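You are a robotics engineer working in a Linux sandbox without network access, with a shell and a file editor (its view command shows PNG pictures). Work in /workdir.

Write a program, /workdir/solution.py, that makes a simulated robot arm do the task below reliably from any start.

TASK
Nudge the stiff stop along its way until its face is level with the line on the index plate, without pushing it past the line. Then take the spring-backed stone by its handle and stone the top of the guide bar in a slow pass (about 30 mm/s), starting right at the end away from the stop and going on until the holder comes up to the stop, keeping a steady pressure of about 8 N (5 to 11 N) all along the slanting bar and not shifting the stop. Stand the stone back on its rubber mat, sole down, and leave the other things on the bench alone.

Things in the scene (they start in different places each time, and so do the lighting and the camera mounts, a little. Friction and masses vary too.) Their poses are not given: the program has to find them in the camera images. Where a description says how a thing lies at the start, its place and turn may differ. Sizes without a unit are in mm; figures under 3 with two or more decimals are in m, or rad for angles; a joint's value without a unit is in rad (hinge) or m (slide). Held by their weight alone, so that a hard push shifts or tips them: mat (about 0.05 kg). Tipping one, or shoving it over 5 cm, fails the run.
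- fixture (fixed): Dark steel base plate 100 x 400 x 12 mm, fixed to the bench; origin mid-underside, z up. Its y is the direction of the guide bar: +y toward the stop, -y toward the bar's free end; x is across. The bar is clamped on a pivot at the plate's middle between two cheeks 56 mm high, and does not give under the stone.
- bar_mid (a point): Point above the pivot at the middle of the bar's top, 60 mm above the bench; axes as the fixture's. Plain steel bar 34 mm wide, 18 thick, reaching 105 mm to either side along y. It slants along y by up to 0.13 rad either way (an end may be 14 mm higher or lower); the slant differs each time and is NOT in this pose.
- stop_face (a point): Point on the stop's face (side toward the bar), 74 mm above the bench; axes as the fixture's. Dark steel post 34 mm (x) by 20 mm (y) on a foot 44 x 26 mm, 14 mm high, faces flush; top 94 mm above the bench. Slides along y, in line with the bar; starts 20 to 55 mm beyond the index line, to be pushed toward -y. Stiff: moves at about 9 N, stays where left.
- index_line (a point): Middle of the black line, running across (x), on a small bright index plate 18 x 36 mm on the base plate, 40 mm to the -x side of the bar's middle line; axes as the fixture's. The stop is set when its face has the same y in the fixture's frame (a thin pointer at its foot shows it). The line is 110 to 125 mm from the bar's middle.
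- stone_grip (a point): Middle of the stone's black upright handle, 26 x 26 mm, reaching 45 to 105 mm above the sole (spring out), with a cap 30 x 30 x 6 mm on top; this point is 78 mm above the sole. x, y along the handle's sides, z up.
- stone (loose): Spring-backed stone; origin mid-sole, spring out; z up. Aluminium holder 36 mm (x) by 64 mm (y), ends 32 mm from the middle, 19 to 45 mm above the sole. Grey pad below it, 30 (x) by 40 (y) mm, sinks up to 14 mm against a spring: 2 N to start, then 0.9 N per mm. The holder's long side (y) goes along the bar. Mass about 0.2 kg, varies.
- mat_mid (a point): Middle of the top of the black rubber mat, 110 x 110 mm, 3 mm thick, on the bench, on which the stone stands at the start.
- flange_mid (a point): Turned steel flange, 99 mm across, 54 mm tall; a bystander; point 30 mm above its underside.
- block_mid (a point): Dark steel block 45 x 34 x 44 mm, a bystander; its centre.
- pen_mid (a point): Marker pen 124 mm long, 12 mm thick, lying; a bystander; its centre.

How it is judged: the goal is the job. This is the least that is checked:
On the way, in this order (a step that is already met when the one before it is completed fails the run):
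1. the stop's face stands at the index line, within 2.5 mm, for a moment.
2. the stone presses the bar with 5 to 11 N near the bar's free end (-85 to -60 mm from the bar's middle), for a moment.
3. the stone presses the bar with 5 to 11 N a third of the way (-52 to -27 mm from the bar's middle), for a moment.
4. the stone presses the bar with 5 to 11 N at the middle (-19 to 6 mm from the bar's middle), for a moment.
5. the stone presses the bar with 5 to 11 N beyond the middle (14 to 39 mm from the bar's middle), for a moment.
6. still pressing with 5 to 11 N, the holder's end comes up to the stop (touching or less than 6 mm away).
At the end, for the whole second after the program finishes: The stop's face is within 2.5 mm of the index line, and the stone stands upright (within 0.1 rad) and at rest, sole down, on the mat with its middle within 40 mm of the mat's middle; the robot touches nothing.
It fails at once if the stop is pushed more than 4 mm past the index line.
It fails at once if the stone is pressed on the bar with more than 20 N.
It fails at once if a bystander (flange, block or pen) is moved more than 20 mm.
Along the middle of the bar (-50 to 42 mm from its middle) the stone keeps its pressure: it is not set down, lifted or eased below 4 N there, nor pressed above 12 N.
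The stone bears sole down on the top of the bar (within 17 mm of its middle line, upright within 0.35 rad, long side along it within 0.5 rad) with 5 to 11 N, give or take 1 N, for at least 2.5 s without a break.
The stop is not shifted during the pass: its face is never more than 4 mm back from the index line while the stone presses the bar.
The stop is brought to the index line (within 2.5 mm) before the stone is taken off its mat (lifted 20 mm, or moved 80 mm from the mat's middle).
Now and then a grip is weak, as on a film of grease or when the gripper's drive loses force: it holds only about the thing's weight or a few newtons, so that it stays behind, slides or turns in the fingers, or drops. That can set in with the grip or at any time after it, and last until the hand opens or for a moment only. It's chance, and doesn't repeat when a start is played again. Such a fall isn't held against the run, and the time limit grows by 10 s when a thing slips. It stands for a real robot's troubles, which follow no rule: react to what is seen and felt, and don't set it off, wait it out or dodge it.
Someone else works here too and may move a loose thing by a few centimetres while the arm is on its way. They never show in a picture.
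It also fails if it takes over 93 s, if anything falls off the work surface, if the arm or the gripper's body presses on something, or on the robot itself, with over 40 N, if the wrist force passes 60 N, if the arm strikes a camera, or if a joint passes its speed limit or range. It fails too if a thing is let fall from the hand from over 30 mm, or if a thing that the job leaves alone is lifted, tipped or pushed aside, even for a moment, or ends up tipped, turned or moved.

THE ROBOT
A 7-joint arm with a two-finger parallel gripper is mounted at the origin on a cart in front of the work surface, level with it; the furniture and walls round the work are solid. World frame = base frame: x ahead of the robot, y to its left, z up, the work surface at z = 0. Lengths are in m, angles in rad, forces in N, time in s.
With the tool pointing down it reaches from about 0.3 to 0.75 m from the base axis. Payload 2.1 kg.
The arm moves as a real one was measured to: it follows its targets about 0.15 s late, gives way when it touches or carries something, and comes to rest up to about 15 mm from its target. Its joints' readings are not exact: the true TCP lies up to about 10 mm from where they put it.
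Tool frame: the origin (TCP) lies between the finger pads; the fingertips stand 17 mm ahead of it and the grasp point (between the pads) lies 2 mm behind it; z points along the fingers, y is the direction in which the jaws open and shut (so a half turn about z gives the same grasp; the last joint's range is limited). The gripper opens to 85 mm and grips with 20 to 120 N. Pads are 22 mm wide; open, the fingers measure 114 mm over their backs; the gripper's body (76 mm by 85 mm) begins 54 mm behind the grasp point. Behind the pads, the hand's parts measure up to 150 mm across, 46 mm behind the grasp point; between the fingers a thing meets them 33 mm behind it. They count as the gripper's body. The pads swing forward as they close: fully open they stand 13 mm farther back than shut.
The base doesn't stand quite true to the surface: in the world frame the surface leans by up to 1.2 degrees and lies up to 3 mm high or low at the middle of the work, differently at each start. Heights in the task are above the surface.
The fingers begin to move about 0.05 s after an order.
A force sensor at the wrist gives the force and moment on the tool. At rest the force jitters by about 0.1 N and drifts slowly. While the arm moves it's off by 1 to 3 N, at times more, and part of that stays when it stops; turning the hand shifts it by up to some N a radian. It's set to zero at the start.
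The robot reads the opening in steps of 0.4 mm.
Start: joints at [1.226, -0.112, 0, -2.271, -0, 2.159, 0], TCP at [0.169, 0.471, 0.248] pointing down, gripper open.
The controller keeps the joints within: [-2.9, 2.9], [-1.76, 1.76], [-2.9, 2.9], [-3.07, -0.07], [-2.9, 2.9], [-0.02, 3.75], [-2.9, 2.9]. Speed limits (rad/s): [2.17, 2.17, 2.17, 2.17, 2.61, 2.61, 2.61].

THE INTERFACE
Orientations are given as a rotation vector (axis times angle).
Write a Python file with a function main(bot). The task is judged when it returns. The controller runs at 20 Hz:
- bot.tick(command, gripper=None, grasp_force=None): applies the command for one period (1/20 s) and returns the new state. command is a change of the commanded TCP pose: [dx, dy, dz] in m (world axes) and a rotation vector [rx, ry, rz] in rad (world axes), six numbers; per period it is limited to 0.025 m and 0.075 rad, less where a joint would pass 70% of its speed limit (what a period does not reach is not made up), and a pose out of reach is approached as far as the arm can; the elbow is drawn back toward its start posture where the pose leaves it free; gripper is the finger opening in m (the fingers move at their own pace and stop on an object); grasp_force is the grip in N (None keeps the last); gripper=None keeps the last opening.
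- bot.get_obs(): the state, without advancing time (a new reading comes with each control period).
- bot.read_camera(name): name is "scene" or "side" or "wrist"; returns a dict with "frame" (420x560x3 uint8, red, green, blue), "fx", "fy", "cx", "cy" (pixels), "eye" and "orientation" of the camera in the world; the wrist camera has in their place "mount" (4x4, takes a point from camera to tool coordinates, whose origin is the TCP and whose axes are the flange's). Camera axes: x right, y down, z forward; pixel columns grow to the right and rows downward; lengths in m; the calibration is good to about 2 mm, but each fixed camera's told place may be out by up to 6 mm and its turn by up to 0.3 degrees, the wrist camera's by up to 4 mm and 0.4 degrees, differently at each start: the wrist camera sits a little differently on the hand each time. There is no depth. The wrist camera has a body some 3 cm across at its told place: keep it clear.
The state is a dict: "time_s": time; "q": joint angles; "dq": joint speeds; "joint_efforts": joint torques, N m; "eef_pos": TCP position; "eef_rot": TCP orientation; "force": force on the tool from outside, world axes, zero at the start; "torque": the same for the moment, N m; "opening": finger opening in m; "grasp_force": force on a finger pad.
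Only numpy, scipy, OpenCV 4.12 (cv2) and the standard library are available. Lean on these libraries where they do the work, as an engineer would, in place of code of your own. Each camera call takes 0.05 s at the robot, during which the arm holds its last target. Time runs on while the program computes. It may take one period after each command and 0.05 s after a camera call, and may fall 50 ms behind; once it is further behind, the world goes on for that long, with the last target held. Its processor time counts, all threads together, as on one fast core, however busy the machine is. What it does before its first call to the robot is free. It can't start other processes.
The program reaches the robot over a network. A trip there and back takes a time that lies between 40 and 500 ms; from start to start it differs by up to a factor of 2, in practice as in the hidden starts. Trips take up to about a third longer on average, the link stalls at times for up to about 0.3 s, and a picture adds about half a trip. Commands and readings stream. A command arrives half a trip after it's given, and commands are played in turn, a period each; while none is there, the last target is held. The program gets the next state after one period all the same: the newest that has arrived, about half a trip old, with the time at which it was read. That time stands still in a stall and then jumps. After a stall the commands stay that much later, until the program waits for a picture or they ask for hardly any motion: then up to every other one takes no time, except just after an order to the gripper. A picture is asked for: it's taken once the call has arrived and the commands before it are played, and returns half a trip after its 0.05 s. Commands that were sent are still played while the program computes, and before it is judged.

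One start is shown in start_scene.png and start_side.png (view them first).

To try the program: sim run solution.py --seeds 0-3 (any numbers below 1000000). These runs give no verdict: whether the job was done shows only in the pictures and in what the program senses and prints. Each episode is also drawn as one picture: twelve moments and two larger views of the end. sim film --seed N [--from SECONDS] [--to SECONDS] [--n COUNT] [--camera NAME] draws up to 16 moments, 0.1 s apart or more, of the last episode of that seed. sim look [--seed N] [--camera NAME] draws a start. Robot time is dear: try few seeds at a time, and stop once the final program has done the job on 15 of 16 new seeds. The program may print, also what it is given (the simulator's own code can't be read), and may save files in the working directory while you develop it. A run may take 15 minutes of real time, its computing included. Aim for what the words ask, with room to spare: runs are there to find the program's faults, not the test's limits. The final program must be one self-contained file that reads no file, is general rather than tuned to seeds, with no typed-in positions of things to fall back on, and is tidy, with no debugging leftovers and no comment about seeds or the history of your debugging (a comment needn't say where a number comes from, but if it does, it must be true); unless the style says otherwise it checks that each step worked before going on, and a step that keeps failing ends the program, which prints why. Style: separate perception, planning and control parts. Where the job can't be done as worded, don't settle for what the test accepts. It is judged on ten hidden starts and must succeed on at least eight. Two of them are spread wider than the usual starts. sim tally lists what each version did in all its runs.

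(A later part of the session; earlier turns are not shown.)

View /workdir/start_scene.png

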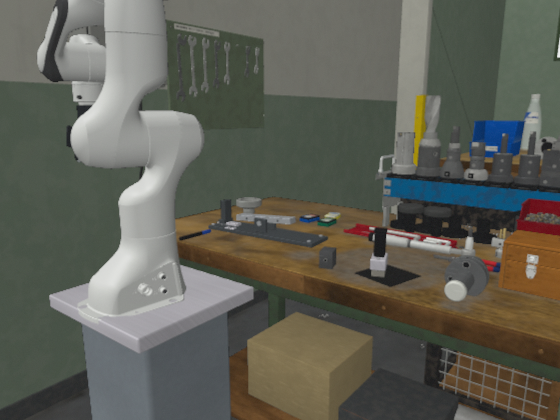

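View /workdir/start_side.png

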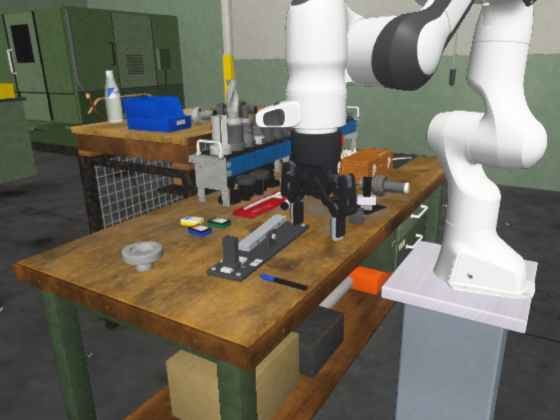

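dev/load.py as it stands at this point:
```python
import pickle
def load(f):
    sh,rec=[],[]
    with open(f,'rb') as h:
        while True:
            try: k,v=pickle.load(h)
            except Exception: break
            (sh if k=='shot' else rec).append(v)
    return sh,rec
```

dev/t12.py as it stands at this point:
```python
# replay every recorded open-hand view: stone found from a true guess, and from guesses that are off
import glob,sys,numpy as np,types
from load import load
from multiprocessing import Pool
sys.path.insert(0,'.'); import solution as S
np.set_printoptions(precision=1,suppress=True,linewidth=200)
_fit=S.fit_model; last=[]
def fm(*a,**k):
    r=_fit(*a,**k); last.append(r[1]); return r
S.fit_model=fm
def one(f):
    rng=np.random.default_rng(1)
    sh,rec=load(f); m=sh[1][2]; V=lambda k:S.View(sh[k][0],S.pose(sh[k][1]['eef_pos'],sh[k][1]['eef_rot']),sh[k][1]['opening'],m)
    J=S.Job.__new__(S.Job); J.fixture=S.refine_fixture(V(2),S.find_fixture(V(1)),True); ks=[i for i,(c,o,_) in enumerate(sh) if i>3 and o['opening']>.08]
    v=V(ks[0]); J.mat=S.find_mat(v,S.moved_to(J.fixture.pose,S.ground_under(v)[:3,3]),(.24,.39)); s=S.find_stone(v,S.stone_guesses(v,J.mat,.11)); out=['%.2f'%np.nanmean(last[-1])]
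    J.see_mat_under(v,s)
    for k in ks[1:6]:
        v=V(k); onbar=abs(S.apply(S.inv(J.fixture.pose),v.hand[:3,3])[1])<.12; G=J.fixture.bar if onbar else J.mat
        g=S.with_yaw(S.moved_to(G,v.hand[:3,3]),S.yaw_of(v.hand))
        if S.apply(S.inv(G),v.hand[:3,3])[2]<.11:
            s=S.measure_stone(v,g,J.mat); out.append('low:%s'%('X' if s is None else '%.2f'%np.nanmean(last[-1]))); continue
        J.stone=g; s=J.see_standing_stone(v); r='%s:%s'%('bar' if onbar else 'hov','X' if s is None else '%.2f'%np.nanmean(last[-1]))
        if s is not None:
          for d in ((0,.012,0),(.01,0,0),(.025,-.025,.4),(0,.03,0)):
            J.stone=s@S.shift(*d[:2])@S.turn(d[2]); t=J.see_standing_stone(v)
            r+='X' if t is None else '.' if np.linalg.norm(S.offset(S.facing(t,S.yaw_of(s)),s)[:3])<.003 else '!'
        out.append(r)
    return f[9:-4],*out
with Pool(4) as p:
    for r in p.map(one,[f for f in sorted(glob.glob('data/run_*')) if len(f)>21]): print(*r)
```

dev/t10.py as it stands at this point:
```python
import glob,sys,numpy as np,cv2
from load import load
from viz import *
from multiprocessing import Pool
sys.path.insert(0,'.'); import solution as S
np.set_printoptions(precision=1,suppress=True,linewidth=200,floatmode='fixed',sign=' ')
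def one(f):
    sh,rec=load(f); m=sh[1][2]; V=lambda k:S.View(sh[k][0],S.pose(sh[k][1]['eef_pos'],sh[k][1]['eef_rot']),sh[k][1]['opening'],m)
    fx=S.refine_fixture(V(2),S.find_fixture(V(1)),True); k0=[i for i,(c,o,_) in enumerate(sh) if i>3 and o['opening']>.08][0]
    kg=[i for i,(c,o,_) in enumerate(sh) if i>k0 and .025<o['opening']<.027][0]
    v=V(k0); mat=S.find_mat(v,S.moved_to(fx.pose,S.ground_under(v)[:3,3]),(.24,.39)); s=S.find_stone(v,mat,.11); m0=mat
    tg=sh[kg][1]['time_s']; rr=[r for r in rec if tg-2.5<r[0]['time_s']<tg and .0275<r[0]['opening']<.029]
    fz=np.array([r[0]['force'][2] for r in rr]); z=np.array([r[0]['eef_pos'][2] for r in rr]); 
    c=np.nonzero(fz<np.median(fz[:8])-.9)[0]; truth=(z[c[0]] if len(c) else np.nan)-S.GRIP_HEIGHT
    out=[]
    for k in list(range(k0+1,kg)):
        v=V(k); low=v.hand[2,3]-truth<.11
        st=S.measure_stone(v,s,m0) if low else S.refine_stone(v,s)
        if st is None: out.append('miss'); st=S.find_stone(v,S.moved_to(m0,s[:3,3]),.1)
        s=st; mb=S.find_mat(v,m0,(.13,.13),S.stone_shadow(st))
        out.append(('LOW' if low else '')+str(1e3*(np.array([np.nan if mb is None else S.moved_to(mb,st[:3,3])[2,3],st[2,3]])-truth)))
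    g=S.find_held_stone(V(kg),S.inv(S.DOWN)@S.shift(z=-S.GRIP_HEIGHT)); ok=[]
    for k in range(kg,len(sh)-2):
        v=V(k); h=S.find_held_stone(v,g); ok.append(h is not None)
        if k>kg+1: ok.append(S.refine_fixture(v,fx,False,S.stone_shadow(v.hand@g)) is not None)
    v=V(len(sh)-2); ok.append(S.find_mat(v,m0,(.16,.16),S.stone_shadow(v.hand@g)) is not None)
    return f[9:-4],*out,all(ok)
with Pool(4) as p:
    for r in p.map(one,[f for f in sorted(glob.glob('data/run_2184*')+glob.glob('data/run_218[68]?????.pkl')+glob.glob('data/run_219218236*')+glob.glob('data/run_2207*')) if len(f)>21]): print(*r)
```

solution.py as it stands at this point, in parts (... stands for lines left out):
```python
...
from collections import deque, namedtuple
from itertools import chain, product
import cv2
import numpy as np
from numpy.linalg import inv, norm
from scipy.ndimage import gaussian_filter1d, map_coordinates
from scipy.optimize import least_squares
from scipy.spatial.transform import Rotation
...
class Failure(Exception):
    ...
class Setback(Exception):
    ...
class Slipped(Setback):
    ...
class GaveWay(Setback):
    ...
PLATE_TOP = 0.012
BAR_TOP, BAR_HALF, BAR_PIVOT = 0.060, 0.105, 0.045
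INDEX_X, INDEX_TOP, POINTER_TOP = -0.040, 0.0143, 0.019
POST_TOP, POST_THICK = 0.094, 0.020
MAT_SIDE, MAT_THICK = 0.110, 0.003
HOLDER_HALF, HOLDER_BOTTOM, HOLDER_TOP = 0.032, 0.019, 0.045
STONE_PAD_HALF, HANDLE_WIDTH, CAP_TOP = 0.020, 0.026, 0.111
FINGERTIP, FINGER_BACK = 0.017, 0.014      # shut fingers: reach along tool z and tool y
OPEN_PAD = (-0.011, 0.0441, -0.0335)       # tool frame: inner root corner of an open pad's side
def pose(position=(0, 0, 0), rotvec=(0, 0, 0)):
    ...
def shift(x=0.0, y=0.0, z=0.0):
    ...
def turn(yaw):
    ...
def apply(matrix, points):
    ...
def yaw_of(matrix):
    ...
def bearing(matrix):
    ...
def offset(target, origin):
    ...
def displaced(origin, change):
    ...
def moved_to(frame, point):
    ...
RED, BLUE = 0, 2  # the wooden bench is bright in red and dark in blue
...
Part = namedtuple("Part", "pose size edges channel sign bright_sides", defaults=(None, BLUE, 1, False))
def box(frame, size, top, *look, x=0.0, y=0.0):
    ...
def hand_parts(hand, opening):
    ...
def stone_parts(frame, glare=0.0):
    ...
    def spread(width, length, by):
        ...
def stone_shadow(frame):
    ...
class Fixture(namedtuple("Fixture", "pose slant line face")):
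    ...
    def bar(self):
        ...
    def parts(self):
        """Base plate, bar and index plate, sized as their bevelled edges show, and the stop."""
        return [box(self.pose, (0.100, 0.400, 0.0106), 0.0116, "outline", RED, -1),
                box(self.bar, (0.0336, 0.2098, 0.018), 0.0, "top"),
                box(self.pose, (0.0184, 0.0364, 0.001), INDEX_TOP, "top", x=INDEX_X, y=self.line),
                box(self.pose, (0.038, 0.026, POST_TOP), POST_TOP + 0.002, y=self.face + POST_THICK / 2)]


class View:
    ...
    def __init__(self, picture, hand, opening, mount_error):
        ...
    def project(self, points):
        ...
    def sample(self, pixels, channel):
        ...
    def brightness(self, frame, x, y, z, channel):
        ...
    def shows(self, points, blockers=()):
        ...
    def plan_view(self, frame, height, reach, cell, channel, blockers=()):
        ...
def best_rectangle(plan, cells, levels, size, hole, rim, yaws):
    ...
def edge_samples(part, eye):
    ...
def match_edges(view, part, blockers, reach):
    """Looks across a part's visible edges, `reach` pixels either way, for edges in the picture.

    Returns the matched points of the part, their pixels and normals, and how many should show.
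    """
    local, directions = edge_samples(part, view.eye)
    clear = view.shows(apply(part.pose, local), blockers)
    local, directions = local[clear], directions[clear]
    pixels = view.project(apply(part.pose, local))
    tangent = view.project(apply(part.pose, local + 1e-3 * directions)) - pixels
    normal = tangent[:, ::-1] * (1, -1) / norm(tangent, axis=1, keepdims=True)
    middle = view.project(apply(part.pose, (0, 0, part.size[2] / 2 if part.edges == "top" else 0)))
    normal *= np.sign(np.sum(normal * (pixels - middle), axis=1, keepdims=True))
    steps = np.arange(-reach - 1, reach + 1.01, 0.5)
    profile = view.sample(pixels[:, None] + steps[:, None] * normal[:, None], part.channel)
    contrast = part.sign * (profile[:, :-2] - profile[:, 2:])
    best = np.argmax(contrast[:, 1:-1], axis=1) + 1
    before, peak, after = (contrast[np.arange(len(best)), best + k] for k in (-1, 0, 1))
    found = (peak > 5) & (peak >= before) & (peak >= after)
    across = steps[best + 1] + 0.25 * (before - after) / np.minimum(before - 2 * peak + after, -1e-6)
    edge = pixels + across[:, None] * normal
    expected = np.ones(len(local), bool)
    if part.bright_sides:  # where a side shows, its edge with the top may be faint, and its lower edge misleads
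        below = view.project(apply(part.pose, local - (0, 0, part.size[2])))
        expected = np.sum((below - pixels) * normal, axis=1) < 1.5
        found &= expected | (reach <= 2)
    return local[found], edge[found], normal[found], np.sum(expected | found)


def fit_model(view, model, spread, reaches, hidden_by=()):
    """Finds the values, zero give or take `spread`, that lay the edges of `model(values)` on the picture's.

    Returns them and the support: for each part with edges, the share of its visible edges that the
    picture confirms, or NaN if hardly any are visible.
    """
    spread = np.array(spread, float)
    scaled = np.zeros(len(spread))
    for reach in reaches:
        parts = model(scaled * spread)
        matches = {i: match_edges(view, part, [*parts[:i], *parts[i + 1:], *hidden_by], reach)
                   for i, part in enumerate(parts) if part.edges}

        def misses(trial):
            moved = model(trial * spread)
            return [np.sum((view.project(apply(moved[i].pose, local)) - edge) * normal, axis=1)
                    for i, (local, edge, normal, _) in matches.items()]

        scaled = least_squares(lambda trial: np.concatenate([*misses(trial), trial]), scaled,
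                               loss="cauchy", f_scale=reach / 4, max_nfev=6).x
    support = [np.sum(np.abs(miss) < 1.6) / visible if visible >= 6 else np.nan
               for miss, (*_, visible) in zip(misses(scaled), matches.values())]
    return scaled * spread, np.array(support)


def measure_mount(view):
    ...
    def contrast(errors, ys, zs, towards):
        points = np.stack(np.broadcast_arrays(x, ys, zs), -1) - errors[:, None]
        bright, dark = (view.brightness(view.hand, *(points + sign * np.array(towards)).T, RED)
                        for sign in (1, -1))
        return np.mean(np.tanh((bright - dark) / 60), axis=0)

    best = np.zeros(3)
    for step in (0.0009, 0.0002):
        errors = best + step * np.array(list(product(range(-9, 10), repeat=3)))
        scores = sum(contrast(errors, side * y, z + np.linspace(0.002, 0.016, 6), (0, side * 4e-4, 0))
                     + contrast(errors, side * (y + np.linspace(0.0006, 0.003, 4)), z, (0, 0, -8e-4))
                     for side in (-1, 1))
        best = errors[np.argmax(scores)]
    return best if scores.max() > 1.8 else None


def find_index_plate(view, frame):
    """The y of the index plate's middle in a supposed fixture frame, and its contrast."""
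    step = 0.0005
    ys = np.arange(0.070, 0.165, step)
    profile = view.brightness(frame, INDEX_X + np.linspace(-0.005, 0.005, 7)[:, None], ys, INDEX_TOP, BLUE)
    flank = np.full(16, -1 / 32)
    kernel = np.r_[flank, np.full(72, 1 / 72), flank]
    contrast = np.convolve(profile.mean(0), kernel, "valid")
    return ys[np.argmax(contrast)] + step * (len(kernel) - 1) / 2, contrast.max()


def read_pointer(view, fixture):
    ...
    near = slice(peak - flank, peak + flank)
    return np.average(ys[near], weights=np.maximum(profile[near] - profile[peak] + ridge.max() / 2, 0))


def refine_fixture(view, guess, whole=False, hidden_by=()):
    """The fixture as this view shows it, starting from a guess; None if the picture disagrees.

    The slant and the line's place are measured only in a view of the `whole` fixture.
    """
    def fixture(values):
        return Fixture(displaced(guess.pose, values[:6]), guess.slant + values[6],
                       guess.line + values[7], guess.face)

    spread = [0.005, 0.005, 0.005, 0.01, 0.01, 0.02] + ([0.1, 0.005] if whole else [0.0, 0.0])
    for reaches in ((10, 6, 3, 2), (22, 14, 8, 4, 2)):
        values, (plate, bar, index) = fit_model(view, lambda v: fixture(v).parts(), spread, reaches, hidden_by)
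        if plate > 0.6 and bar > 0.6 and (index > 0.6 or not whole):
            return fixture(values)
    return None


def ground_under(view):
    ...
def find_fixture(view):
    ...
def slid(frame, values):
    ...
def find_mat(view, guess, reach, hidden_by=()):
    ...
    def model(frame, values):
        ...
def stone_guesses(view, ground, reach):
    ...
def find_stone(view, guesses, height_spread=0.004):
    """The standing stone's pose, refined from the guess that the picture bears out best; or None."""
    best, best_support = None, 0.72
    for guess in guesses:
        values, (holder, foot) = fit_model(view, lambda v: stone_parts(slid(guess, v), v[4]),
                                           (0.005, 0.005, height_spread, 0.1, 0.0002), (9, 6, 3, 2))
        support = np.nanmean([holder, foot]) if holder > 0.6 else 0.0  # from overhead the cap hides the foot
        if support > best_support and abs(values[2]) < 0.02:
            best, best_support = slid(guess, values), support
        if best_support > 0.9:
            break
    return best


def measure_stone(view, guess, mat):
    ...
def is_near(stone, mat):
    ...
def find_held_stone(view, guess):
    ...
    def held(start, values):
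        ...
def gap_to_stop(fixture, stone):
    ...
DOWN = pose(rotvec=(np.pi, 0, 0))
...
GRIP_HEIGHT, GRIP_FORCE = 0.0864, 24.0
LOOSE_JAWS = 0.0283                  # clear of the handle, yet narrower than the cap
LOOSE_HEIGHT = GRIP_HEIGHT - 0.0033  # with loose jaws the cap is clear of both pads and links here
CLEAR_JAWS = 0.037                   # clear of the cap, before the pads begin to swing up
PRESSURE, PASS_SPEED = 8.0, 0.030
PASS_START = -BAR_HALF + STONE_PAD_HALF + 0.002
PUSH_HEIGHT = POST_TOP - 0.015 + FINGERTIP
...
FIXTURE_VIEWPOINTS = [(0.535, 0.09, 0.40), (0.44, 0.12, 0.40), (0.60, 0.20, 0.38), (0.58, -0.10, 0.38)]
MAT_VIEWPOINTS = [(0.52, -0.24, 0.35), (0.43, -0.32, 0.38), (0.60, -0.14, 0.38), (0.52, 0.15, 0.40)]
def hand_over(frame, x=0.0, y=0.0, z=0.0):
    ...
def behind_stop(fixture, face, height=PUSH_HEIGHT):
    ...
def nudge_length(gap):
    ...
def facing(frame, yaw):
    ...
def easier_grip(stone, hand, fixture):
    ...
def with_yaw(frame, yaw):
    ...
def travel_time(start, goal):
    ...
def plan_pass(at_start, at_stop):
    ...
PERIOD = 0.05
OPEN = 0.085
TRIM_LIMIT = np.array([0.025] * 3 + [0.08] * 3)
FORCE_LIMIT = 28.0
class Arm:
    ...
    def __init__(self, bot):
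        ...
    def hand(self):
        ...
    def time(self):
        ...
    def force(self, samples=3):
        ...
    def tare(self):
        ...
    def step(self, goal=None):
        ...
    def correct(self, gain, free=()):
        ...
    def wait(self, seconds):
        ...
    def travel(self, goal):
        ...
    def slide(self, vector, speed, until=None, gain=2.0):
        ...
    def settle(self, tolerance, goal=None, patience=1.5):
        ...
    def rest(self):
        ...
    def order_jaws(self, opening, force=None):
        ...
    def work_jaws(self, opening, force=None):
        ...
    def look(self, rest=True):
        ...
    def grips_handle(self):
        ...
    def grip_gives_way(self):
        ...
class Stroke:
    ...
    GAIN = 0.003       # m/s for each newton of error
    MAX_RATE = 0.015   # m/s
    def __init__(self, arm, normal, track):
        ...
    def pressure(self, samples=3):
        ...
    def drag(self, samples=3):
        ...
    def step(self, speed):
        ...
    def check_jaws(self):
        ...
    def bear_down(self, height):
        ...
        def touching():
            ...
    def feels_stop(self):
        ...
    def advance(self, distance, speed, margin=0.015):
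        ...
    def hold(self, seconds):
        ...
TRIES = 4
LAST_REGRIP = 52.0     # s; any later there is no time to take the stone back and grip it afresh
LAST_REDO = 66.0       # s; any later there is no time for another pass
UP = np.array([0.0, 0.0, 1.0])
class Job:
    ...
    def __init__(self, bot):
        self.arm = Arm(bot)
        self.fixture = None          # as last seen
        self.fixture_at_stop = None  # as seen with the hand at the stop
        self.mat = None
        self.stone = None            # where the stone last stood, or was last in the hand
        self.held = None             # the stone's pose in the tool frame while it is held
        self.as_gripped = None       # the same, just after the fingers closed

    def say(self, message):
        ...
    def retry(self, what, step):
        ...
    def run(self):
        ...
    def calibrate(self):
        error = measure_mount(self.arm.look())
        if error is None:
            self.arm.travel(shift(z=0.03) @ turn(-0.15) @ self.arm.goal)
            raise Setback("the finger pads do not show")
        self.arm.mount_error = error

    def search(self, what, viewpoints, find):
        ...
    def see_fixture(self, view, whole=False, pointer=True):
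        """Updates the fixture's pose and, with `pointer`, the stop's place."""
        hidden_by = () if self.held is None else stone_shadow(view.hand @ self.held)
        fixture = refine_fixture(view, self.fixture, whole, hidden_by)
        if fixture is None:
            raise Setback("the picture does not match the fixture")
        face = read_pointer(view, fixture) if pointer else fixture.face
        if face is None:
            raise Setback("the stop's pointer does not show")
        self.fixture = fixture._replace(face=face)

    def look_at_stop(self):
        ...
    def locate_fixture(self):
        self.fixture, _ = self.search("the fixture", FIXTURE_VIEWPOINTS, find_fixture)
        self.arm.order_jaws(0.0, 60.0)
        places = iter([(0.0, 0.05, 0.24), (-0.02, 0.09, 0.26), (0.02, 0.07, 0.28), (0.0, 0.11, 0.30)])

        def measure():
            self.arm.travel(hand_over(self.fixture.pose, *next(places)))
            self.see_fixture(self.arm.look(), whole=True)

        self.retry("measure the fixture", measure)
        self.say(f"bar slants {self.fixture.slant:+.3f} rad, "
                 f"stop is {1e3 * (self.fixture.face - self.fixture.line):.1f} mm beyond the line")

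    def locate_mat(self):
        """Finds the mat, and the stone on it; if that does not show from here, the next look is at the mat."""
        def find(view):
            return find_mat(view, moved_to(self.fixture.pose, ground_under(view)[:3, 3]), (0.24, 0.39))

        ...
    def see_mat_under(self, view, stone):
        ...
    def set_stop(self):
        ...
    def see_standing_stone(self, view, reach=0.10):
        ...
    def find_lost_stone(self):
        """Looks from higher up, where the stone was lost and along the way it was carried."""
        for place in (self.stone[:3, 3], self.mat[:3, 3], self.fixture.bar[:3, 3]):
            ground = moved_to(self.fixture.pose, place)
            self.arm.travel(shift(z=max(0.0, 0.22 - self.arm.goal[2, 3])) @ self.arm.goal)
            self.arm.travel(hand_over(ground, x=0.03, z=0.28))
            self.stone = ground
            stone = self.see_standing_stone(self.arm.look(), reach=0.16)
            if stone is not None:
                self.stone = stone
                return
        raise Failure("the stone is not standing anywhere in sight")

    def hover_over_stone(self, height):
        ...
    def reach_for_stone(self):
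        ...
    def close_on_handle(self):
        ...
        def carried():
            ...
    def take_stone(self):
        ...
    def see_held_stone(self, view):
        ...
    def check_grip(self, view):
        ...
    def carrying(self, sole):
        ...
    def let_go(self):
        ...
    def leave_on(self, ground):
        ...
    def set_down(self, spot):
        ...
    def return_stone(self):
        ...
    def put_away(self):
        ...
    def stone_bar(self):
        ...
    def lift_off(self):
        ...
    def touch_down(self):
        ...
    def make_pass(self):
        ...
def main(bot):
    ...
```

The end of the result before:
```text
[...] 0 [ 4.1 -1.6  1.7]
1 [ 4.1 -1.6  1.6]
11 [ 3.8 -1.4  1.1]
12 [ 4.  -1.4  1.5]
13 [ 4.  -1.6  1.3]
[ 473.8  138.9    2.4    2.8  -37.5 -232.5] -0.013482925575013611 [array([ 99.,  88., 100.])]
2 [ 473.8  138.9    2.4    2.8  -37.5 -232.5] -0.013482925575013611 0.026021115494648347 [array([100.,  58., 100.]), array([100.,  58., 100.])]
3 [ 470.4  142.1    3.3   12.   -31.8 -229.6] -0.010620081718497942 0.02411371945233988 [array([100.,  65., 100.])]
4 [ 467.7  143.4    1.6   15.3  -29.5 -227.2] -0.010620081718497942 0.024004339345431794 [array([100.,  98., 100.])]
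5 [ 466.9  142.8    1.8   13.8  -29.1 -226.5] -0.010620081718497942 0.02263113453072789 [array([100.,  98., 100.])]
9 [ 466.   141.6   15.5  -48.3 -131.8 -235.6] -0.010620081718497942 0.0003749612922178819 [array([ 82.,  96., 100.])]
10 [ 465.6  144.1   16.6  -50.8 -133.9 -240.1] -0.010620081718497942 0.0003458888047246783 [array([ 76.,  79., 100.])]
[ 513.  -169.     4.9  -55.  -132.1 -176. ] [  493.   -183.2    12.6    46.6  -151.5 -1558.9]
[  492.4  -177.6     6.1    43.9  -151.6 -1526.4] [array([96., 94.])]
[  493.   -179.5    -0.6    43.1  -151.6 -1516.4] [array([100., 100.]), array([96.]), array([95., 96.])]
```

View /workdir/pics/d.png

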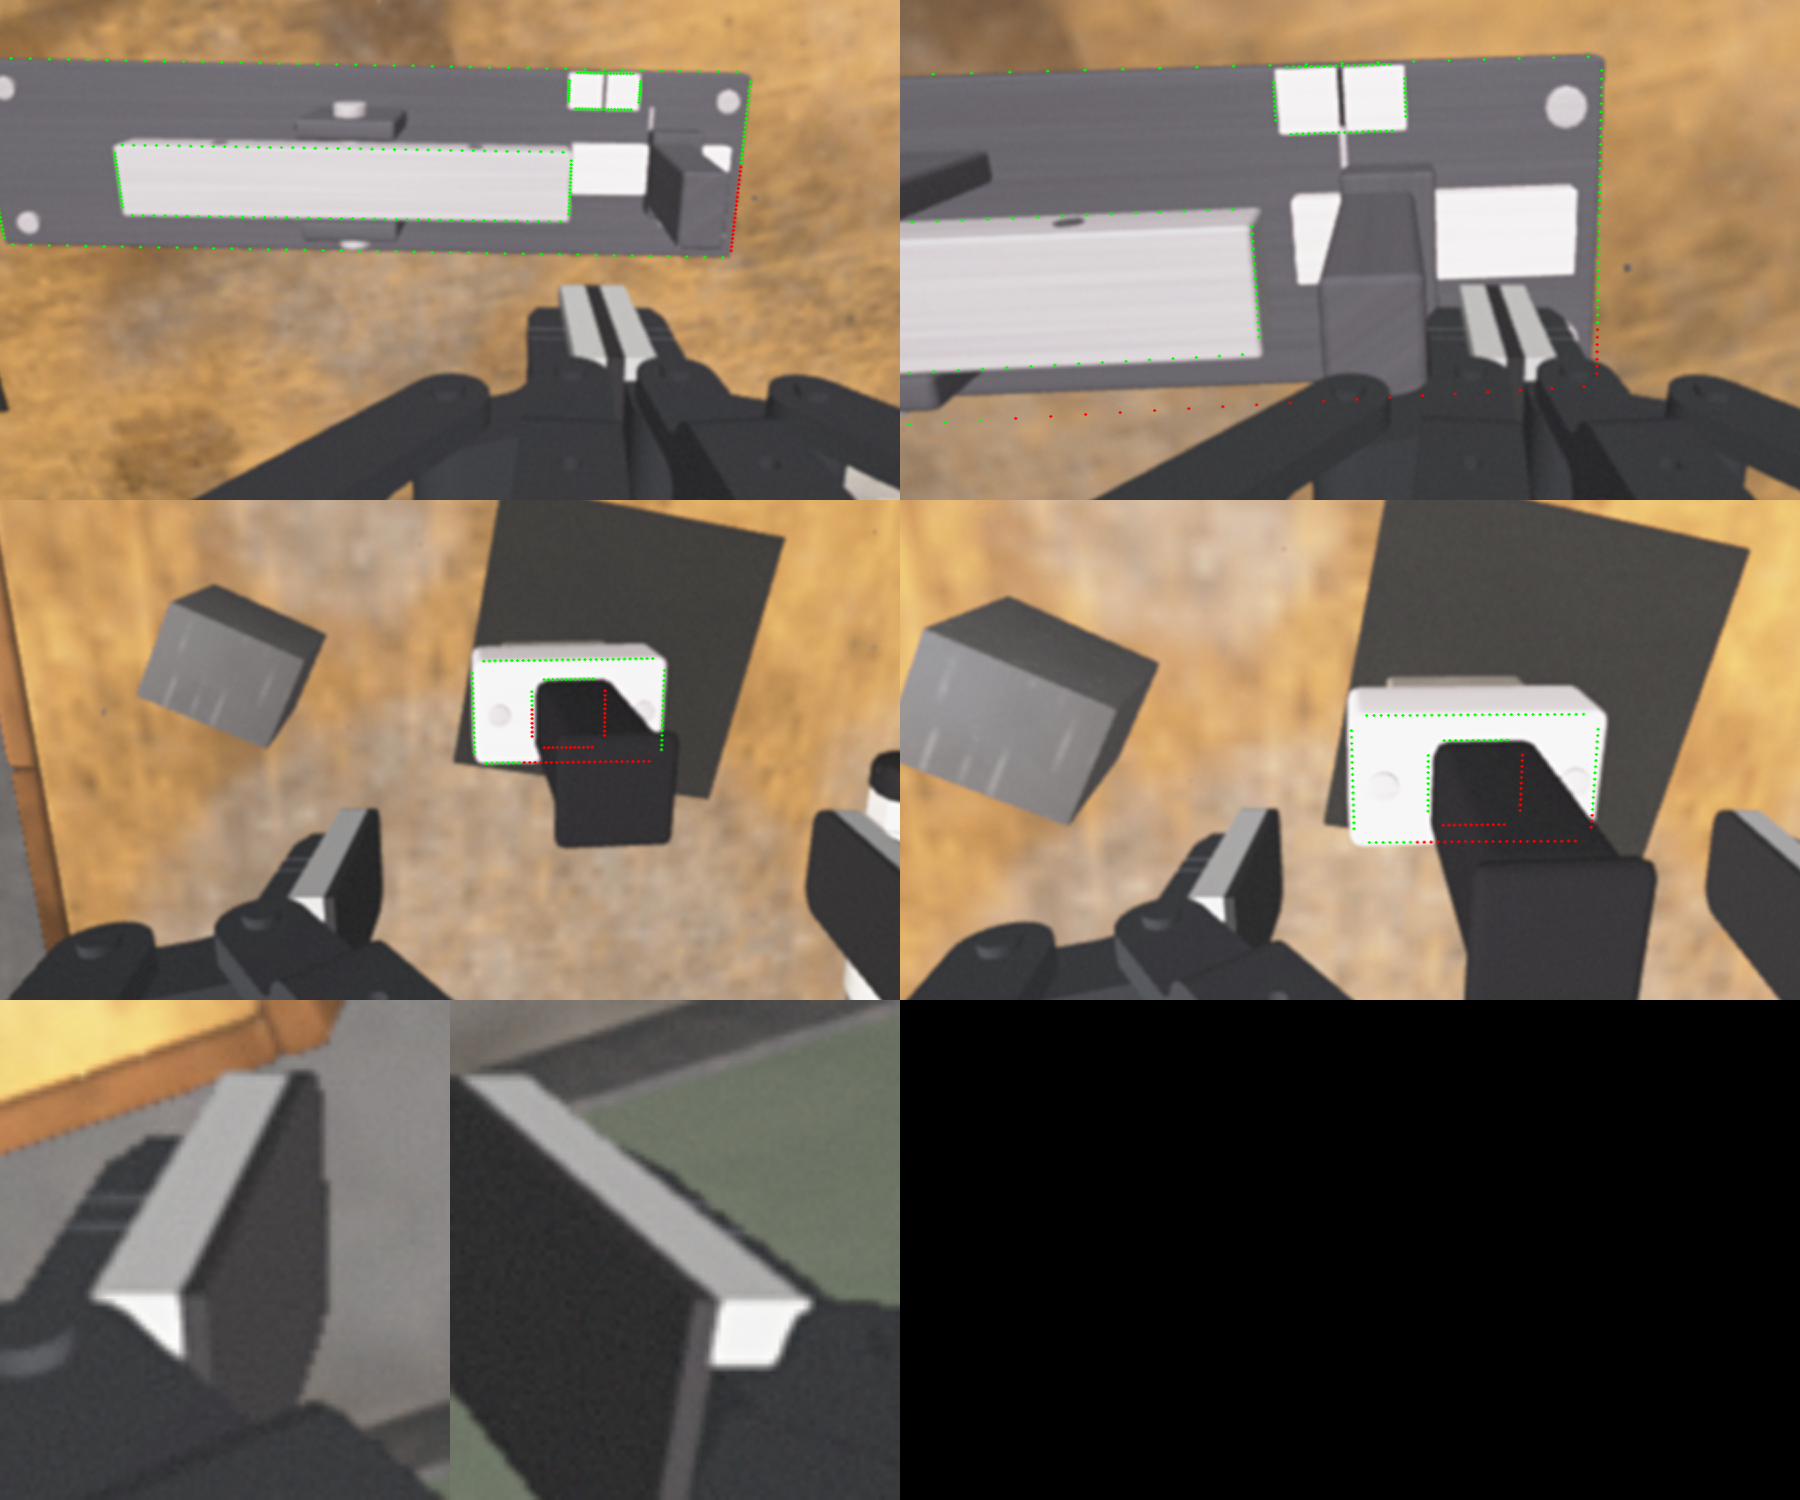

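```bash
cd /workdir; python3 - <<'E'
s=open('solution.py').read()
def rep(a,b):
    global s
    assert s.count(a)==1,(s.count(a),a); s=s.replace(a,b)
def between(a,b,new):
    global s
    i=s.index(a); j=s.index(b,i); s=s[:i]+new+s[j:]
rep('0.018), 0.0, "top"),','0.018), 0.0, "top", BLUE, 1, True),')
between("        expected = np.sum((below","    return local[found]",'''        side = np.sum((below - pixels) * normal, axis=1)
        expected = side < 1.0
        found &= expected | ((reach <= 2) & (side > 4.5))
''')
rep('''    Returns them and the support: for each part with edges, the share of its visible edges that the
    picture confirms, or NaN if hardly any are visible.
''','''    No value may exceed five times its spread. Returns the values and the support: for each part
    with edges, the share of its visible edges that the picture confirms, or NaN if hardly any show.
''')
rep('''loss="cauchy", f_scale=reach / 4, max_nfev=6).x''','''bounds=(-5, 5), loss="cauchy", f_scale=reach / 4, max_nfev=8).x''')
rep(" and abs(values[2]) < 0.02:",":")
rep('''    The slant and the line's place are measured only in a view of the `whole` fixture.
''','''    The slant, the line's place and the lean are measured in a view of the `whole` fixture; a close
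    view corrects the position, and the lean only by as much as the joint readings can be out.
''')
rep('''    spread = [0.005, 0.005, 0.005, 0.01, 0.01, 0.02] + ([0.1, 0.005] if whole else [0.0, 0.0])
''','''    spread = [0.005] * 3 + ([0.013, 0.013, 0.02, 0.05, 0.005] if whole else [0.004, 0.004, 0.01, 0.0, 0.0])
''')
rep('''        if plate > 0.6 and bar > 0.6 and (index > 0.6 or not whole):
''','''        if plate > 0.7 and (not whole or (bar > 0.5 and index > 0.6)):
''')
between("        scores = sum(contrast(errors, side * y","\n\ndef find_index_plate",'''        facings = sum(contrast(errors, side * y, z + np.linspace(0.002, 0.016, 6), (0, side * 4e-4, 0))
                      for side in (-1, 1))
        roots = sum(contrast(errors, side * (y + np.linspace(0.0006, 0.003, 4)), z, (0, 0, -8e-4))
                    for side in (-1, 1))
        index = np.argmax(facings + roots)
        best = errors[index]
    return best if facings[index] > 0.5 and roots[index] > 0.5 else None
''')
rep("self.arm.travel(shift(z=0.03) @ turn(-0.15) @ self.arm.goal)","self.arm.travel(self.arm.goal @ turn(0.6))  # into another light")
rep("        self.fixture = None          # as last seen\n","        self.overview = None         # the fixture as seen whole\n        self.fixture = None          # as last seen\n")
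rep("fixture = refine_fixture(view, self.fixture, whole, hidden_by)","fixture = refine_fixture(view, self.overview._replace(face=self.fixture.face), whole, hidden_by)")
rep("        self.fixture, _ = self.search(\"the fixture\", FIXTURE_VIEWPOINTS, find_fixture)\n","        self.overview = self.fixture = self.search(\"the fixture\", FIXTURE_VIEWPOINTS, find_fixture)[0]\n")
rep('''        self.retry("measure the fixture", measure)
''','''        self.retry("measure the fixture", measure)
        self.overview = self.fixture
''')
rep("moved_to(self.fixture.pose, ground_under(view)","moved_to(self.overview.pose, ground_under(view)")
rep("ground = moved_to(self.fixture.pose, place)","ground = moved_to(self.overview.pose, place)")
open('solution.py','w').write(s)
E
cat > dev/t14.py <<'E'
# replay the fixture views of every recorded run through the job's own logic
import glob,sys,time,numpy as np
from load import load
from multiprocessing import Pool
sys.path.insert(0,'.'); import solution as S
np.set_printoptions(precision=0,suppress=True,linewidth=200)
_fit=S.fit_model; last=[]
def fm(*a,**k):
    r=_fit(*a,**k); last.append(r[1]); return r
S.fit_model=fm
def one(f):
    sh,rec=load(f); m=S.measure_mount(S.View(sh[0][0],np.eye(4),0,np.zeros(3))); V=lambda k:S.View(sh[k][0],S.pose(sh[k][1]['eef_pos'],sh[k][1]['eef_rot']),sh[k][1]['opening'],m)
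    J=S.Job.__new__(S.Job); J.held=None; J.overview=J.fixture=S.find_fixture(V(1)); s1=J.fixture.slant; J.see_fixture(V(2),True); J.overview=J.fixture; sup=[];tl=[];gaps=[];n=0;fail=[];zz=[]
    for k in range(3,len(sh)):
        v=V(k); op=sh[k][1]['opening']; h=S.apply(S.inv(J.overview.pose),v.hand[:3,3])
        if op>.08 or abs(h[0])>.02 or h[1]<-.1 or h[2]>.19: continue
        J.held=S.find_held_stone(v,S.inv(S.DOWN)@S.shift(z=-S.GRIP_HEIGHT)) if op>.02 else None
        last.clear()
        try: J.see_fixture(v,pointer=h[1]>0)
        except S.Setback as e: fail.append((k,str(e))); continue
        n+=len(last)-1; sup.append(last[-1]); tl.append(S.offset(J.fixture.pose,J.overview.pose)[3:5]); gaps.append(J.fixture.face-J.fixture.line)
        if J.held is not None:
            z=(S.inv(J.fixture.bar)@v.hand@J.held)[2,3]
            if z<0: zz.append(z)
    return f[9:-4],'slant %.3f %.3f'%(s1,J.overview.slant),'lean',1e3*S.offset(J.overview.pose,np.eye(4))[3:5],'minsup',100*np.nanmin(sup,0),'dtilt',1e3*np.abs(tl).max(0),'retries',n,'gaps',(1e3*np.array(gaps[-5:])).round(1).tolist(),'sink',(1e3*np.array(zz)).round(1).tolist(),fail
with Pool(4) as p:
    for r in p.map(one,[f for f in sorted(glob.glob('data/run_*')) if len(f)>21]): print(*r)
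E
awk 'length>120{print FILENAME": "FNR}' solution.py; export OMP_NUM_THREADS=1; python3 dev/t14.py 2>&1 | cut -c1-220; python3 dev/t12.py; sed -i 's/else S.refine_stone(v,s)/else S.find_stone(v,[s])/; s/S.find_stone(v,mat,.11)/S.find_stone(v,S.stone_guesses(v,mat,.11))/; s/S.find_stone(v,S.moved_to(m0,s\[:3,3\]),.1)/S.find_stone(v,S.stone_guesses(v,S.moved_to(m0,s[:3,3]),.1))/' dev/t10.py; python3 dev/t10.py
```

```text
218446790 slant -0.023 -0.018 lean [  3. -41.] minsup [ 93. 100.  95.] dtilt [8. 2.] retries 0 gaps [0.1, 0.1, 0.2, 0.2, 0.1] sink [-5.4, -7.1, -6.8, -6.7] []
218446794 slant -0.006 -0.017 lean [-4. -6.] minsup [ 92. 100.  94.] dtilt [7. 7.] retries 0 gaps [0.5, 0.4, 0.4, 0.4, 0.7] sink [-6.2, -7.6] []
218446800 slant -0.050 -0.044 lean [-4. -5.] minsup [ 93. 100.  95.] dtilt [11.  2.] retries 0 gaps [0.4, 0.4, 0.4, 0.5, 0.4] sink [-5.6, -6.8, -6.8] []
218447388 slant -0.016 -0.016 lean [ 17. -21.] minsup [ 93. 100.  93.] dtilt [6. 2.] retries 0 gaps [0.5, 0.4, 0.4, 0.4, 0.5] sink [-7.7, -9.7] []
218683393 slant -0.010 -0.017 lean [ 23. -13.] minsup [ 95. 100.  98.] dtilt [6. 7.] retries 0 gaps [0.2, 0.2, 0.2, 0.2, 0.5] sink [-5.6, -7.8] []
218683762 slant -0.082 -0.088 lean [  1. -11.] minsup [ 95. 100.  98.] dtilt [10.  4.] retries 0 gaps [0.6, 0.6, 0.6, 0.5, 0.5] sink [-6.8, -7.0, -6.8] []
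218684242 slant -0.060 -0.062 lean [ 21. -28.] minsup [ 93. 100.  98.] dtilt [6. 6.] retries 0 gaps [0.5, 0.5, 0.5, 0.6, 0.5] sink [-5.7, -7.6, -7.5] []
218685219 slant -0.123 -0.122 lean [ 3. -2.] minsup [ 93. 100.  98.] dtilt [8. 6.] retries 0 gaps [0.7, 0.7, 0.7, 0.5, 0.5] sink [-5.2, -7.5, -7.2] []
218854416 slant -0.126 -0.128 lean [-10.   2.] minsup [ 93. 100.  98.] dtilt [6. 4.] retries 0 gaps [0.5, 0.5, 0.5, 0.7, 0.7] sink [-5.5, -7.1, -6.9] []
218865804 slant 0.016 0.020 lean [ 2. -5.] minsup [96. 98. 92.] dtilt [9. 3.] retries 0 gaps [0.1, 0.1, 0.1, 0.1, 0.1] sink [-5.4, -6.7, -6.3] []
218875659 slant 0.042 0.041 lean [  2. -27.] minsup [ 93. 100.  96.] dtilt [7. 2.] retries 0 gaps [0.5, 0.5, 0.5, 0.5, 0.5] sink [-6.0, -7.4] []
218880548 slant -0.071 -0.100 lean [-12. -31.] minsup [ 95. 100.  98.] dtilt [9. 7.] retries 0 gaps [0.1, 0.1, 0.1, 0.1, 0.1] sink [-7.3, -9.0, -8.7] []
219218236 slant 0.090 0.094 lean [  5. -19.] minsup [94. 98. 90.] dtilt [6. 4.] retries 0 gaps [0.5, 0.5, 0.5, 0.5, 0.5] sink [-5.7, -0.0, -5.2, -6.3] []
219218433 slant -0.123 -0.125 lean [-9.  4.] minsup [ 93. 100.  96.] dtilt [6. 9.] retries 0 gaps [0.6, 0.4, 0.4, 0.4, 0.7] sink [-7.6, -0.4, -5.1, -7.3] []
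219514008 slant -0.126 -0.121 lean [ 4. -1.] minsup [ 93. 100.  98.] dtilt [6. 6.] retries 0 gaps [0.4, 0.4, 0.4, 0.3, 0.3] sink [-6.8, -5.7, -8.1, -7.7] []
220759831 slant -0.012 -0.016 lean [ -0. -29.] minsup [ 93. 100.  95.] dtilt [8. 3.] retries 0 gaps [0.6, 0.6, 0.6, 0.5, 0.6] sink [-5.9, -7.5, -7.3] []
221273278 slant -0.013 -0.015 lean [  0. -28.] minsup [ 92. 100.  95.] dtilt [6. 3.] retries 0 gaps [1.0, 0.5, 0.5, 0.5, 0.5] sink [-5.8] []
221528451 slant 0.038 0.042 lean [  2. -27.] minsup [ 93. 100.  93.] dtilt [6. 2.] retries 0 gaps [0.4, 0.4, 0.4, 0.4, 0.5] sink [-6.0, -5.6, -6.4] []
221975126 slant -0.012 -0.015 lean [ -0. -28.] minsup [92. 99. 95.] dtilt [7. 4.] retries 0 gaps [0.6, 0.6, 0.6, 0.6, 0.6] sink [-6.0, -1.2, -6.8, -7.6] []
222699109 slant -0.012 -0.011 lean [ 10. -31.] minsup [92. 98. 98.] dtilt [9. 1.] retries 0 gaps [10.8, 3.2, 0.8, 0.1, 0.0] sink [] []
218446790 1.00 hov:1.00.... low:1.00 hov:1.00....
218446794 1.00 hov:1.00.... low:1.00 hov:1.00....
218446800 1.00 hov:1.00.... low:1.00 hov:1.00....
218447388 1.00 hov:1.00.... low:1.00 hov:1.00....
218683393 1.00 hov:1.00.... low:1.00 hov:0.98....
218683762 1.00 hov:1.00.... low:1.00 hov:1.00....
218684242 0.97 hov:1.00.... low:1.00 hov:1.00....
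218685219 1.00 hov:1.00.... low:1.00 hov:1.00....
218854416 1.00 hov:1.00.... low:1.00 hov:1.00....
218865804 1.00 hov:1.00.... low:1.00 hov:1.00....
218875659 1.00 hov:1.00.... low:1.00 hov:1.00....
218880548 1.00 hov:1.00.... low:1.00 hov:1.00....
219218236 1.00 hov:1.00.... low:1.00 bar:0.99.... low:1.00 hov:1.00....
219218433 1.00 hov:1.00.... low:1.00 bar:0.99..X. low:0.98 hov:1.00....
219514008 1.00 hov:1.00.... hov:1.00.... low:X hov:1.00.... hov:1.00....
220759831 1.00 hov:1.00.... hov:1.00.... low:1.00 hov:1.00.... low:1.00
221273278 1.00 hov:1.00.... low:0.96 bar:1.00.... bar:1.00.... bar:1.00....
221528451 1.00 hov:1.00.... low:1.00 bar:0.95..XX low:0.88 hov:1.00....
221975126 1.00 hov:1.00.... low:0.76 bar:1.00.... low:1.00 hov:1.00....
222699109 1.00 hov:0.99.... low:0.99
218446790 [-0.2  2.0] LOW[ 0.1  0.1] True
218446794 [ 0.8  4.5] LOW[ 0.8  0.8] True
218446800 [ 0.3  2.9] LOW[ 0.5  0.5] True
218447388 [-0.1  1.9] LOW[ 0.3  0.3] True
218683393 [-0.8  2.3] LOW[ 0.9  0.9] True
218683762 [-0.9  1.8] LOW[-0.1 -0.1] True
218684242 [ 0.6  3.2] LOW[ 1.8  1.2] True
218685219 [-0.7  1.8] LOW[-0.8  0.1] True
218854416 [ 0.3  1.8] LOW[ 0.5  0.5] True
218865804 [-0.3  1.6] LOW[ 0.2 -0.3] True
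218875659 [ 0.8  2.3] LOW[ 0.7  0.7] True
218880548 [-0.8  2.4] LOW[-0.3 -0.3] True
219218236 [-0.2  2.1] LOW[ 0.1  0.1] False
220759831 [ 0.7  2.9] [ 0.9  3.0] LOW[ nan  0.4] [ 0.9  3.1] LOW[ 1.2  1.2] [ 1.0  3.0] LOW[ 1.3  1.3] True
```

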